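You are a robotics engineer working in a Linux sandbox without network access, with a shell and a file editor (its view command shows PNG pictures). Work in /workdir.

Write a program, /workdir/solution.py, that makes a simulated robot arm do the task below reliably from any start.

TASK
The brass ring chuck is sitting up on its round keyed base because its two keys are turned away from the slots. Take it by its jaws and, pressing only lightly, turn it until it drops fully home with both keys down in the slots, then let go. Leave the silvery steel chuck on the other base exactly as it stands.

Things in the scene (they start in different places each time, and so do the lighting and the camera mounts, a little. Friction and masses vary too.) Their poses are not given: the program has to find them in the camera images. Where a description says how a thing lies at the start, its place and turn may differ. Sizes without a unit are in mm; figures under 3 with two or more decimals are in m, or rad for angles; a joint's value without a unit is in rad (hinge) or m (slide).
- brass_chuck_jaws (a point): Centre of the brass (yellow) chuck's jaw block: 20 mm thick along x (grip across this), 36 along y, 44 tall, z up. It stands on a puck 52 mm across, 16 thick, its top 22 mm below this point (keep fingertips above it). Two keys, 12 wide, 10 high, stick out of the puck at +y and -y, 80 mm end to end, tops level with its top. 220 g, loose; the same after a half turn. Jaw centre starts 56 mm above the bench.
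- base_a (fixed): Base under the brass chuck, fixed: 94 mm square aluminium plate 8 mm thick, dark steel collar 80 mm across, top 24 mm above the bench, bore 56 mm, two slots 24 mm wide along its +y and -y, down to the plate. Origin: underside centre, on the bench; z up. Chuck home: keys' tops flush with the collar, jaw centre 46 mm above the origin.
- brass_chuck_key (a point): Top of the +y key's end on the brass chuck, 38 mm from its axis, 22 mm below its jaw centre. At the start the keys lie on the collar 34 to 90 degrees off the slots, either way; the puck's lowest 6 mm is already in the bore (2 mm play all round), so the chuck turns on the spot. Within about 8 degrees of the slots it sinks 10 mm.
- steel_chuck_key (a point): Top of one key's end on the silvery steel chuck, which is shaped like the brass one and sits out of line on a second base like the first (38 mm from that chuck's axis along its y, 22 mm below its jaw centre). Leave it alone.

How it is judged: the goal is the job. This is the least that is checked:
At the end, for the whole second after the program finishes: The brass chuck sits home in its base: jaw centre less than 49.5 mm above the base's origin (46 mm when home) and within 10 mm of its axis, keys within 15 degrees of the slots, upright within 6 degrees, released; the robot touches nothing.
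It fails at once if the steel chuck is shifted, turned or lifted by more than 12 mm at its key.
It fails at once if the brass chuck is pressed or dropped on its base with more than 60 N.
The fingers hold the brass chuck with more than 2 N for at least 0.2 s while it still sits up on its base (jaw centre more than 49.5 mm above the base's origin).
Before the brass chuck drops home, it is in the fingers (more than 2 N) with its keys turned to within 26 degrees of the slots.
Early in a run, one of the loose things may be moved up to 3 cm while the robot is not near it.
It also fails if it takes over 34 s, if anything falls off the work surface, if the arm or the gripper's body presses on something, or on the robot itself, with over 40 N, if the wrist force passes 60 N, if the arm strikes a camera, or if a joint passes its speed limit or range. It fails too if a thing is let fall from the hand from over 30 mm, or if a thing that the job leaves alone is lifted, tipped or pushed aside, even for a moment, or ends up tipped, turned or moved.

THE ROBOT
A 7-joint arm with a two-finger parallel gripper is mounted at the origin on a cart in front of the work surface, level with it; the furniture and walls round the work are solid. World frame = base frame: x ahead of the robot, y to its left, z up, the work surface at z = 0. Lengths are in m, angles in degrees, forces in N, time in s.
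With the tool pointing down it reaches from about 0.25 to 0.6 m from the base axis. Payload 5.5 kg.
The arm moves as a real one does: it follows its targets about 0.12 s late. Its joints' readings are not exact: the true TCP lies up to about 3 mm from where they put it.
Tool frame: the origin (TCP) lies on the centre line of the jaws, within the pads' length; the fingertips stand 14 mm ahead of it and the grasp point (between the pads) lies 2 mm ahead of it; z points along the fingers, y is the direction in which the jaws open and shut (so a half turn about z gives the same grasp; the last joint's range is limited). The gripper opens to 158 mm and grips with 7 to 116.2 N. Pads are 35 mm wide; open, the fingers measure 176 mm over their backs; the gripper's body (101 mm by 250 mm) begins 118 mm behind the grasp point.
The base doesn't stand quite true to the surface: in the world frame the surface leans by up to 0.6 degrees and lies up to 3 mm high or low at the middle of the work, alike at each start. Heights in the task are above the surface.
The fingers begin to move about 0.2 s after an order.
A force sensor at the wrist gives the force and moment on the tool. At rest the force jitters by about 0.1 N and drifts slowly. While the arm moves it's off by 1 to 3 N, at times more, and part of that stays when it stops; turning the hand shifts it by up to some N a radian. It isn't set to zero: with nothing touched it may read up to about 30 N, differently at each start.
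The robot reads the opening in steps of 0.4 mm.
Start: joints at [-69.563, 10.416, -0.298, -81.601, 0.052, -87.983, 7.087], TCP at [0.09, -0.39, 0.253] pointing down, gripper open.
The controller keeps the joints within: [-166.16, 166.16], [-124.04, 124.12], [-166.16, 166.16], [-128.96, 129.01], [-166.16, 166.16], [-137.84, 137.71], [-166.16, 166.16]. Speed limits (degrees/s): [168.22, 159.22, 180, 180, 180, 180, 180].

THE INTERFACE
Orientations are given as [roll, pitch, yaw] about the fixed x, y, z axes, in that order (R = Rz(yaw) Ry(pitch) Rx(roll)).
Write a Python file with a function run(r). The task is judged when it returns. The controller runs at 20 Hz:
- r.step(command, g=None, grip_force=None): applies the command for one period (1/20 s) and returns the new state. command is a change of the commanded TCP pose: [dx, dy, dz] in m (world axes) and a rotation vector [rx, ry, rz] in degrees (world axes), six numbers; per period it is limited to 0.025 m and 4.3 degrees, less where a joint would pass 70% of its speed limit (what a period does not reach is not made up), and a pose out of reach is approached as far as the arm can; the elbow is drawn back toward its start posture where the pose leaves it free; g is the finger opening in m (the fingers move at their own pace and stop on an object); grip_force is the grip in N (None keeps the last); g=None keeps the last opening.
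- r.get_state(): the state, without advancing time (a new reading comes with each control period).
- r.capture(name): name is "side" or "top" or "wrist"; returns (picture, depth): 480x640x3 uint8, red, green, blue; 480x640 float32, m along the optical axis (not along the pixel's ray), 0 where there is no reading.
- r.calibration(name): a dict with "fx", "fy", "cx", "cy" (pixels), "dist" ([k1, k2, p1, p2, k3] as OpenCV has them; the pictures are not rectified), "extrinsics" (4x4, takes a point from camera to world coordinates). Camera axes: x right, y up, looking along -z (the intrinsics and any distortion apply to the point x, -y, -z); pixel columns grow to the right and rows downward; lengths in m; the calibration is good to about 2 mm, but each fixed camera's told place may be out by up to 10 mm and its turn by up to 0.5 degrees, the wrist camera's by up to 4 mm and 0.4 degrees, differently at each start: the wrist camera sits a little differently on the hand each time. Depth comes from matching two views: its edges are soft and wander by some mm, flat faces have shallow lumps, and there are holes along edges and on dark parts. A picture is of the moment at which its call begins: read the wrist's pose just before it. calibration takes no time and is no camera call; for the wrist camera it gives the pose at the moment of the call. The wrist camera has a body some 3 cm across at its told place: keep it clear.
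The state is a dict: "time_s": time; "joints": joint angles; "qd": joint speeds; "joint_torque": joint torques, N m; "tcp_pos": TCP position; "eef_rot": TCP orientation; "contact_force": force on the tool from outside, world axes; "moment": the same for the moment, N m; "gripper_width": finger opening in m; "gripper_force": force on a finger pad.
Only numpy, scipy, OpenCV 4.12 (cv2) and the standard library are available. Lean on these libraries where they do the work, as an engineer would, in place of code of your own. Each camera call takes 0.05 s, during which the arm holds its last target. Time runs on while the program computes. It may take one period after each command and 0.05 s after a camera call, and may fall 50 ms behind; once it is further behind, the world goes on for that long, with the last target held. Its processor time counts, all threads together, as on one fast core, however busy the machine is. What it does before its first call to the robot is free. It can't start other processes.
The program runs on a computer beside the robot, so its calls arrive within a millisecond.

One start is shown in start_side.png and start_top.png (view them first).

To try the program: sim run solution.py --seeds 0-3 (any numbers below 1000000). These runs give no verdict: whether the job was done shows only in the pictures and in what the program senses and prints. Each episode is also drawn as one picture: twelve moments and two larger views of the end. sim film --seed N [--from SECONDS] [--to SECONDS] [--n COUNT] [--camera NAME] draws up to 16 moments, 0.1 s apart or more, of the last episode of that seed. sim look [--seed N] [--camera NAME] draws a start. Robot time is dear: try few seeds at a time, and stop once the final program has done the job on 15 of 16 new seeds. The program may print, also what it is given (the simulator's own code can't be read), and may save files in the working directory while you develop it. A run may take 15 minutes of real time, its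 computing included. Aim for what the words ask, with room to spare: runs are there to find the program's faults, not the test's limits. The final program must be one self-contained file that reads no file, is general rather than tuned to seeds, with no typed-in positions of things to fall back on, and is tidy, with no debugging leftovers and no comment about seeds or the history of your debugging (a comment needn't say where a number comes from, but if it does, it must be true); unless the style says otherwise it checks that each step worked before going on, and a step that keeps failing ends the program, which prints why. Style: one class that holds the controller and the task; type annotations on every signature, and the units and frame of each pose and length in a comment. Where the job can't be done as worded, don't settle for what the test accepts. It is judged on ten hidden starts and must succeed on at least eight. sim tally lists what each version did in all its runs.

View /workdir/start_side.png

View /workdir/start_top.png

```bash
cd /workdir; ls -la; sim --help; sim run --help; sim look --help; sim film --help; python3 -c "import cv2,scipy,numpy;print(cv2.__version__,scipy.__version__,numpy.__version__)"; python3 -c "import matplotlib"; nproc
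```

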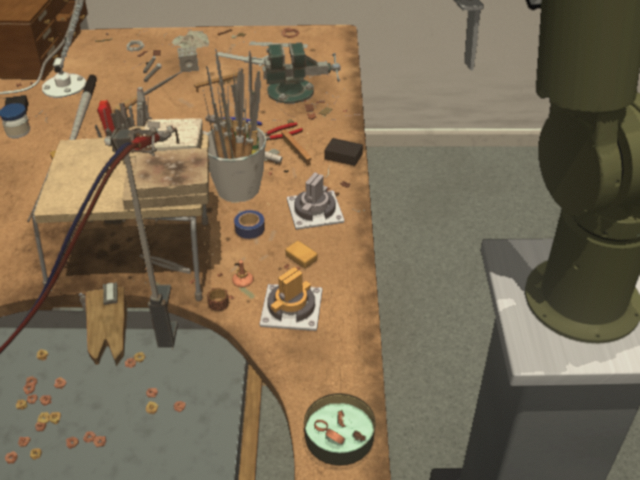

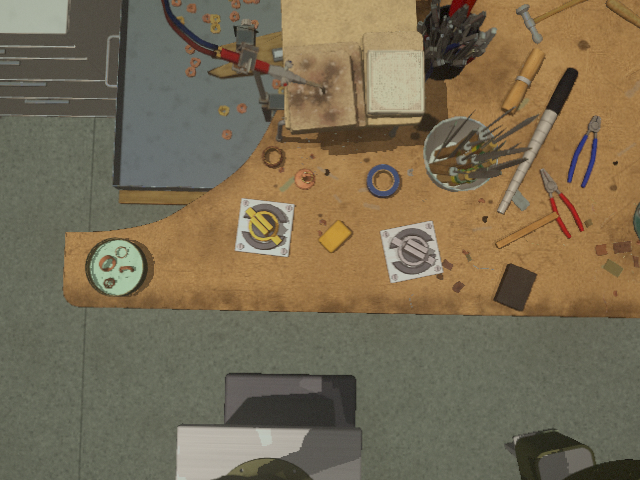

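```text
total 856
drwxr-xr-x  3 agent agent   4096 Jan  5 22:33 .
drwxr-xr-x 23 root  root    4096 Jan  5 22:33 ..
drwxr-xr-x  2 agent agent   4096 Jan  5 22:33 pics
-rw-r--r--  1 agent agent 381368 Jan  1  1970 start_side.png
-rw-r--r--  1 agent agent 477214 Jan  1  1970 start_top.png
usage: sim [-h] {run,look,film,tally} ...

positional arguments:
  {run,look,film,tally}

options:
  -h, --help            show this help message and exit
usage: sim run [-h] [--seeds SEEDS] [--film] program

positional arguments:
  program

options:
  -h, --help     show this help message and exit
  --seeds SEEDS
  --film
usage: sim look [-h] [--seed SEED] [--camera CAMERA]

options:
  -h, --help       show this help message and exit
  --seed SEED
  --camera CAMERA
usage: sim film [-h] [--seed SEED] [--from START] [--to STOP] [--n N]
                [--camera CAMERA]

options:
  -h, --help       show this help message and exit
  --seed SEED
  --from START
  --to STOP
  --n N
  --camera CAMERA
4.12.0 1.16.1 2.3.5
4
Traceback (most recent call last):
  File "<string>", line 1, in <module>
    import matplotlib
ModuleNotFoundError: No module named 'matplotlib'
```

```bash
cd /workdir; for s in 1 2 3 4 5 6; do sim look --seed $s --camera top; done; sim look --seed 1 --camera wrist; ls pics; sim tally
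```

```text
picture: /workdir/pics/look_1.png
picture: /workdir/pics/look_2.png
picture: /workdir/pics/look_3.png
picture: /workdir/pics/look_4.png
picture: /workdir/pics/look_5.png
picture: /workdir/pics/look_6.png
picture: /workdir/pics/look_7.png
look_1.png
look_2.png
look_3.png
look_4.png
look_5.png
look_6.png
look_7.png
no runs yet
```

```bash
cd /workdir; python3 -c "
import cv2,numpy as np
a=[cv2.imread(f'pics/look_{i}.png') for i in range(1,8)]
print([x.shape for x in a])
cv2.imwrite('m.png',np.vstack([np.hstack(a[0:2]),np.hstack(a[2:4]),np.hstack(a[4:6])]))"
```

View /workdir/m.png

View /workdir/pics/look_7.png

```text
[(480, 640, 3), (480, 640, 3), (480, 640, 3), (480, 640, 3), (480, 640, 3), (480, 640, 3), (480, 640, 3)]
```

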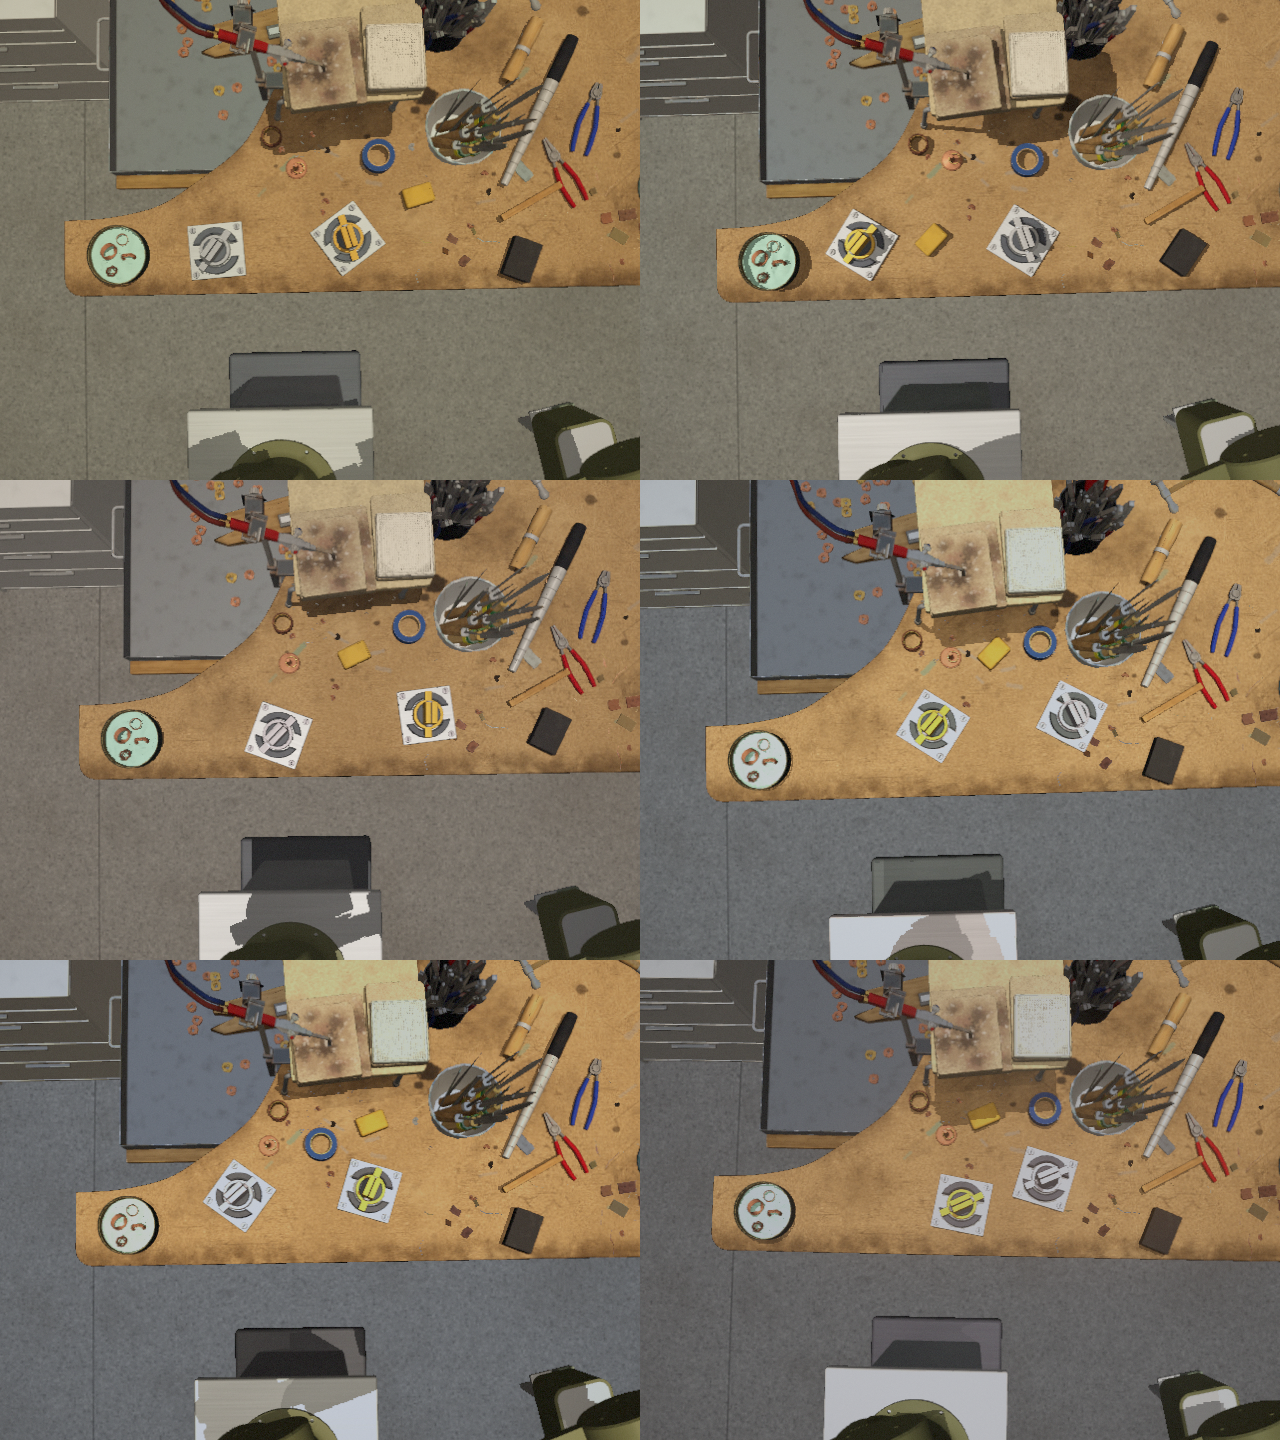

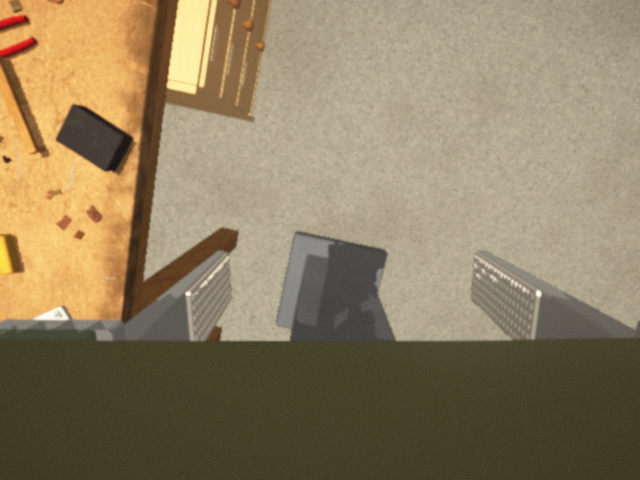

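```bash
cd /workdir; mkdir -p data; cat > grab.py <<'E'
import numpy as np, pickle, time
def run(r):
    d={'state':r.get_state()}
    for n in ('top','side','wrist'):
        c=r.calibration(n); d[n]=(c,)+tuple(r.capture(n))
    np.set_printoptions(precision=4,suppress=True)
    print(d['state'])
    for n in ('top','side','wrist'): print(n,d[n][0])
    pickle.dump(d,open(f'data/g_{time.time():.3f}.pkl','wb'))
E
sim run grab.py --seeds 1-3; ls data
```

```text
seed 1: ran (1.45 s)
  peaks (forces smoothed over 0.04 s; joint_speed as a share of its limit): {'wrist_N': 0.05, 'joint_speed': 0.0}
  printed:
    {'time_s': 0.0, 'joints': array([-69.5627,  10.4186,  -0.2953, -81.6318,   0.0561, -87.986 ,
             7.0874]), 'qd': array([-0.1203, -0.0587,  0.1586,  0.1031,  0.0755,  0.1175,  0.0622]), 'joint_torque': array([ -0.0351, -38.6653,  -1.5385,  22.4522,  -1.8359,   0.071 ,
             0.0066]), 'tcp_pos': array([ 0.0903, -0.3894,  0.2523]), 'eef_rot': array([179.9982,   0.0363, -76.9427]), 'contact_force': array([ 0.762 , -5.2997, -2.3467]), 'moment': array([ 0.0176, -0.0207,  0.0234]), 'gripper_force': 0.0, 'gripper_width': 0.158472}
    top {'fx': 794.8204695410799, 'fy': 794.8204695410799, 'cx': 327.0038927074072, 'cy': 235.52920605493645, 'dist': array([-0.0597,  0.    ,  0.    ,  0.    ,  0.    ]), 'extrinsics': array([[-0.0192,  0.9988, -0.0451,  0.3782],
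           [-0.9998, -0.0193, -0.0019, -0.0773],
           [-0.0027,  0.045 ,  0.999 ,  1.3675],
           [ 0.    ,  0.    ,  0.    ,  1.    ]])}
    side {'fx': 771.1273053728352, 'fy': 771.1273053728352, 'cx': 308.5600540582445, 'cy': 231.26795901224426, 'dist': array([-0.1242,  0.    ,  0.    ,  0.    ,  0.    ]), 'extrinsics': array([[-1.    , -0.0066,  0.0057,  0.457 ],
           [ 0.0087, -0.6716,  0.7409,  0.9062],
           [-0.0011,  0.7409,  0.6716,  0.9633],
           [ 0.    ,  0.    ,  0.    ,  1.    ]])}
    wrist {'fx': 376.0733235527376, 'fy': 376.0733235527376, 'cx': 322.1348994925715, 'cy': 236.7782079408401, 'dist': array([-0.0313,  0.    ,  0.    ,  0.    ,  0.    ]), 'extrinsics': array([[-0.9742,  0.2201,  0.049 ,  0.1293],
           [-0.2255, -0.9509, -0.2119, -0.4587],
           [-0.    , -0.2175,  0.9761,  0.4751],
           [ 0.    ,  0.    ,  0.    ,  1.    ]])}
seed 2: ran (1.45 s)
  peaks (forces smoothed over 0.04 s; joint_speed as a share of its limit): {'wrist_N': 0.05, 'joint_speed': 0.0}
  printed:
    {'time_s': 0.0, 'joints': array([-69.5626,  10.4186,  -0.2953, -81.6317,   0.056 , -87.9859,
             7.0875]), 'qd': array([ 0.0848, -0.0033,  0.0919, -0.1182,  0.0583,  0.0467,  0.0193]), 'joint_torque': array([ -0.0362, -38.672 ,  -1.5493,  22.4435,  -1.8403,   0.0687,
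            -0.0012]), 'tcp_pos': array([ 0.0903, -0.3894,  0.2523]), 'eef_rot': array([179.9981,   0.0361, -76.9425]), 'contact_force': array([-0.2194, -1.9199, -7.8312]), 'moment': array([ 0.031 , -0.1131,  0.0245]), 'gripper_force': 0.0, 'gripper_width': 0.158472}
    top {'fx': 794.8204695410799, 'fy': 794.8204695410799, 'cx': 327.0038927074072, 'cy': 235.52920605493645, 'dist': array([-0.0597,  0.    ,  0.    ,  0.    ,  0.    ]), 'extrinsics': array([[-0.0301,  0.9972, -0.0686,  0.3681],
           [-0.9995, -0.0308, -0.0096, -0.087 ],
           [-0.0117,  0.0683,  0.9976,  1.4008],
           [ 0.    ,  0.    ,  0.    ,  1.    ]])}
    side {'fx': 771.1273053728352, 'fy': 771.1273053728352, 'cx': 308.5600540582445, 'cy': 231.26795901224426, 'dist': array([-0.1242,  0.    ,  0.    ,  0.    ,  0.    ]), 'extrinsics': array([[-0.9998, -0.0104, -0.0151,  0.4632],
           [-0.004 , -0.6789,  0.7342,  0.9036],
           [-0.0179,  0.7341,  0.6788,  0.9591],
           [ 0.    ,  0.    ,  0.    ,  1.    ]])}
    wrist {'fx': 376.0733235527376, 'fy': 376.0733235527376, 'cx': 322.1348994925715, 'cy': 236.7782079408401, 'dist': array([-0.0313,  0.    ,  0.    ,  0.    ,  0.    ]), 'extrinsics': array([[-0.9742,  0.2201,  0.049 ,  0.1293],
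           [-0.2255, -0.9509, -0.2119, -0.4587],
           [-0.    , -0.2175,  0.9761,  0.4751],
           [ 0.    ,  0.    ,  0.    ,  1.    ]])}
seed 3: ran (1.45 s)
  peaks (forces smoothed over 0.04 s; joint_speed as a share of its limit): {'wrist_N': 0.05, 'joint_speed': 0.0}
  printed:
    {'time_s': 0.0, 'joints': array([-69.5627,  10.4185,  -0.2954, -81.6317,   0.0563, -87.9861,
             7.0876]), 'qd': array([ 0.0123,  0.0241, -0.0187, -0.0859, -0.0089, -0.0723,  0.0012]), 'joint_torque': array([ -0.0288, -38.6689,  -1.5455,  22.4369,  -1.8405,   0.0729,
             0.0081]), 'tcp_pos': array([ 0.0903, -0.3894,  0.2523]), 'eef_rot': array([179.9983,   0.0363, -76.9428]), 'contact_force': array([2.6008, 0.0747, 0.4093]), 'moment': array([-0.0064, -0.0389,  0.0128]), 'gripper_force': 0.0, 'gripper_width': 0.158472}
    top {'fx': 794.8204695410799, 'fy': 794.8204695410799, 'cx': 327.0038927074072, 'cy': 235.52920605493645, 'dist': array([-0.0597,  0.    ,  0.    ,  0.    ,  0.    ]), 'extrinsics': array([[-0.0124,  0.9985, -0.0527,  0.3829],
           [-0.9999, -0.0127, -0.0061, -0.0871],
           [-0.0067,  0.0527,  0.9986,  1.3948],
           [ 0.    ,  0.    ,  0.    ,  1.    ]])}
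    side {'fx': 771.1273053728352, 'fy': 771.1273053728352, 'cx': 308.5600540582445, 'cy': 231.26795901224426, 'dist': array([-0.1242,  0.    ,  0.    ,  0.    ,  0.    ]), 'extrinsics': array([[-0.9986,  0.0488, -0.0207,  0.4389],
           [-0.0483, -0.6768,  0.7345,  0.903 ],
           [ 0.0219,  0.7345,  0.6783,  0.9565],
           [ 0.    ,  0.    ,  0.    ,  1.    ]])}
    wrist {'fx': 376.0733235527376, 'fy': 376.0733235527376, 'cx': 322.1348994925715, 'cy': 236.7782079408401, 'dist': array([-0.0313,  0.    ,  0.    ,  0.    ,  0.    ]), 'extrinsics': array([[-0.9742,  0.2201,  0.049 ,  0.1293],
           [-0.2255, -0.9509, -0.2119, -0.4587],
           [-0.    , -0.2175,  0.9761,  0.4751],
           [ 0.    ,  0.    ,  0.    ,  1.    ]])}
3 run
g_1799188427.169.pkl
g_1799188427.419.pkl
g_1799188427.545.pkl
```

```bash
cd /workdir; cat > util.py <<'E'
import numpy as np, cv2, pickle, glob
def cloud(c,depth):
    K=np.array([[c['fx'],0,c['cx']],[0,c['fy'],c['cy']],[0,0,1]])
    u,v=np.meshgrid(np.arange(640),np.arange(480))
    n=cv2.undistortPoints(np.stack([u,v],-1).reshape(-1,1,2).astype(np.float32),K,np.array(c['dist'])).reshape(480,640,2)
    p=np.stack([n[...,0]*depth,-n[...,1]*depth,-depth],-1)
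    T=np.array(c['extrinsics'])
    return p@T[:3,:3].T+T[:3,3]
def hcol(z,ok,lo,hi):
    im=cv2.applyColorMap(np.clip((z-lo)/(hi-lo)*255,0,255).astype(np.uint8),cv2.COLORMAP_TURBO); im[~ok]=0; return im
E
python3 -c "
from util import *
rows=[]
for f in sorted(glob.glob('data/g_*')):
    d=pickle.load(open(f,'rb'));c,im,de=d['top'];P=cloud(c,de)
    s=np.s_[60:320,130:560]
    rows.append(cv2.resize(np.hstack([im[s][...,::-1],hcol(P[...,2],de>0,-0.01,0.09)[s]]),None,fx=1.8,fy=1.8,interpolation=0))
cv2.imwrite('m.png',np.vstack(rows))
# tall clutter
for n in ('top','side'):
  c,im,de=d[n];P=cloud(c,de)[de>0]
  print(n)
  ys=np.arange(0.36,-0.5,-0.04)
  print('     ',' '.join('%4d'%(y*100) for y in ys))
  for x in np.arange(0.76,0.28,-0.02):
    print('%.2f '%x,' '.join('%4d'%(1000*np.max(P[(abs(P[:,0]-x)<.01)&(abs(P[:,1]-y)<.02),2],initial=-0.099)) for y in ys))
from scipy.spatial.transform import Rotation as R
s=d['state'];Rt=R.from_euler('xyz',s['eef_rot'],degrees=True).as_matrix();T=d['wrist'][0]['extrinsics']
print(Rt.T@(T[:3,3]-s['tcp_pos']),Rt.T@T[:3,:3])
"
```

View /workdir/m.png

```text
top
        36   32   28   24   20   16   12    8    4    0   -3   -7  -11  -15  -19  -23  -27  -31  -35  -39  -43  -47
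0.76   -99  -99  -99  -99  -99  -99  297  247  -99  222  206  211  215  211  214  214  162  135   10   15   35   15
0.74   -99  -99  -99  -99  -99  -99  -99  302  354  357  230  230  236  220  225  226   50   16   12   28   31   33
0.72   -99  -99  -99  -99  -99  -99  -99  301  353  366  254  234  237  223  227  229   49   12   20   55   50   35
0.70   -99  -99  -99  -99  -99  -99  -99  -99  361  365  308  266  232  222  226  226   53   50   42   65   52   50
0.68   -99  -99  -99  -99  -99  -99  -99  -99  361  365  327  296  236  222  223  223   97  116   93  123   86   56
0.66   -99  -99  -99  -99  -99  -99  -99  -99  -99   49  233  234  235  226  225  219  119  140  137  180  124   32
0.64   -99  -99  -99  -99  -99  -99  -99  -99    5   23  233  235  235  221  200  190   90  155  153  138   70   32
0.62   -99  -99  -99  -99  -99  -99  -99  -99    8   20  225  228   12   11   27   77   81  153  167  154  121   19
0.60   -99  -99  -99  -99  -99  -99  -99  -14   10   15   13   12   11   14   25   25  115  169  192   91   70   11
0.58   -99  -99  -99  -99  -99  -99  -84    7   13   12   11   13   26   27   28   25  136  205  211  172   29   19
0.56   -99  -99  -99  -99  -99  -99    0   12   16   27   13   12   30   29   10   13   77  131  214   26   22   17
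0.54   -99  -99  -99  -99  -99  -15    7   10   15   24   19   10   23   13   11   11   14   11   14   23   18   20
0.52   -99  -99  -99  -99  -99   10   12   12   15   12   17   12    9   13   13   18   17   12   13   13   21   31
0.50   -99  -99  -99  -20   10   13   18   17   16   10   11   15    9   15   18   39   29   15   15   13   28   31
0.48     6   11   10   13   12   15   19   16   17   16   11   16   13   15   35   72   58   14   17   27   25   15
0.46    14   23   29   32   13   17   19   18   32   38   23   16   15   14   35   84   68   17   17   21   27   32
0.44     8   26   32   29   25   17   15   15   52   88   34   14   13   12   25   85   64   14   13   15   36   35
0.42    12   27   33   29   30   15   12   15   67   85   27   13   11   12   23   43   40   13   14   10   37   37
0.40    10   29   33   28   31   11    9   18   53   53   20    9   12   11   21   20   12   15   16   16   40   36
0.38     8   28   31   29   24   15   13   11   26   36   22   13   14   15   10   14   14   15   11   14   20   33
0.36     3   13   25   25   14   11   12    9   17   21   16    9   11   10   12   14   11   15   10   11   15   16
0.34   -99  -99  -99  -99  -99  -99  -99  -21  -13  -99  -99  -99  -99  -99  -99  -99  -99  -99  -99  -99  -99  -99
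0.32   -99  -99  -99  -99  -99  -99  -99  -99  -99  -99  -99  -99  -99  -99  -99  -99  -99  -99  -99  -99  -99  -99
0.30   -99  -99  -99  -99  -99  -99  -99  -99  -99  -99  -99  -99  -99  -99  -99  -99  -99  -99  -99  -99  -99  -99
side
        36   32   28   24   20   16   12    8    4    0   -3   -7  -11  -15  -19  -23  -27  -31  -35  -39  -43  -47
0.76   -99  -99  -99  -99  -99  -99  303  326  287  332  322  304   58   35  233  214  187  174  -99  124  101  -99
0.74   -99  -99  -99  -99  -99  -99  358  357  358  356  331  244   22  245  231  222  -99  165  146  127  -99  -99
0.72   -99  -99  -99  -99  -99  -99  359  375  366  358  244  255   99  243  235  218  197  174  -99  -99  -99  -99
0.70   -99  -99  -99  -99  -99  -99  -99  380  372  359  331  271  246  253  242  220  194  -99  -99  -99  -99  -99
0.68   -99  -99  -99  -99  -99  -99  -99  366  370  359  335  307  283  262  239  222  198  -99  -99  -99  -99  -99
0.66   -99  -99  -99  -99  -99  -99  -99  -99   17  227  319  307  237  225  225  220  132  130  131  -99  -99  -99
0.64   -99  -99  -99  -99  -99  -99  -99  -99   22  208  240  240  236  218  209  181  158  161  148  154  -99  130
0.62   -99  -99  -99  -99  -99  -99  -99  -99   27   25  208  233   18   16   34  121  145  158  190  190  159  133
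0.60   -99  -99  -99  -99  -99  -99  -99   14   25   22   20   17   18   18   34  122  139  196  205  198  145  122
0.58   -99  -99  -99  -99  -99  -99   12   15   16   15   16   34   35   26   30  122  148  205  204  182  145  124
0.56   -99  -99  -99  -99  -99  -99   15   14   14   33   24   32   34   25   17  122  146  148  201   41   39   31
0.54   -99  -99  -99  -99  -99   12   15   16   16   30   22   27   26   18   18   17   16   14   10   27   23   21
0.52   -99  -99  -99  -99   11   12   16   18   16   15   17   15   17   17   17   17   15   15   15   22   30   31
0.50   -99  -99  -99    9   12   12   19   19   14   16   20   16   16   17   29   39   27   14   18   34   34   25
0.48    14   14   27   28   16   14   15   14   19   19   21   17   16   19   52   78   36   29   23   33   26   18
0.46    14   36   32   37   27   17   16   16   44   45   26   14   19   20   56   87   71   25   23   28   41   31
0.44    14   38   42   36   31   20   16   23   83   82   31   21   15   15   51   84   68   38   23   25   43   38
0.42    14   41   40   40   35   17   18   25   87   84   49   24   16   14   33   45   34   20   23   34   42   37
0.40    13   38   33   39   36   17   16   27   66   70   37   20   20   17   18   22   20   18   21   41   41   34
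0.38    11   35   33   39   25   17   15   19   41   36   19   19   17   18   16   14   15   15   17   19   36   27
0.36    15   16   26   24   16   16   16   15   15   19   17   15   16   17   16   13   10    8   13   18   17   16
0.34   -99  -99  -99  -99  -99  -99  -99  -99  -99  -99  -99  -86  -35  -70  -99  -99  -99  -76  -99  -99  -99  -99
0.32   -99  -99  -99  -99  -99  -99  -99  -99  -99  -99  -99  -99  -99  -99  -99  -99  -99  -99  -99  -99  -99  -99
0.30   -99  -99  -99  -99  -99  -99  -99  -99  -99  -99  -99  -99  -99  -99  -99  -99  -99  -99  -99  -99  -99  -99
[ 0.07623354 -0.02235545 -0.2227988 ] [[-4.29375059e-04  9.76197680e-01  2.16882240e-01]
 [ 9.99999907e-01  4.12234469e-04  1.24273369e-04]
 [ 3.19090399e-05  2.16882273e-01 -9.76197766e-01]]
```

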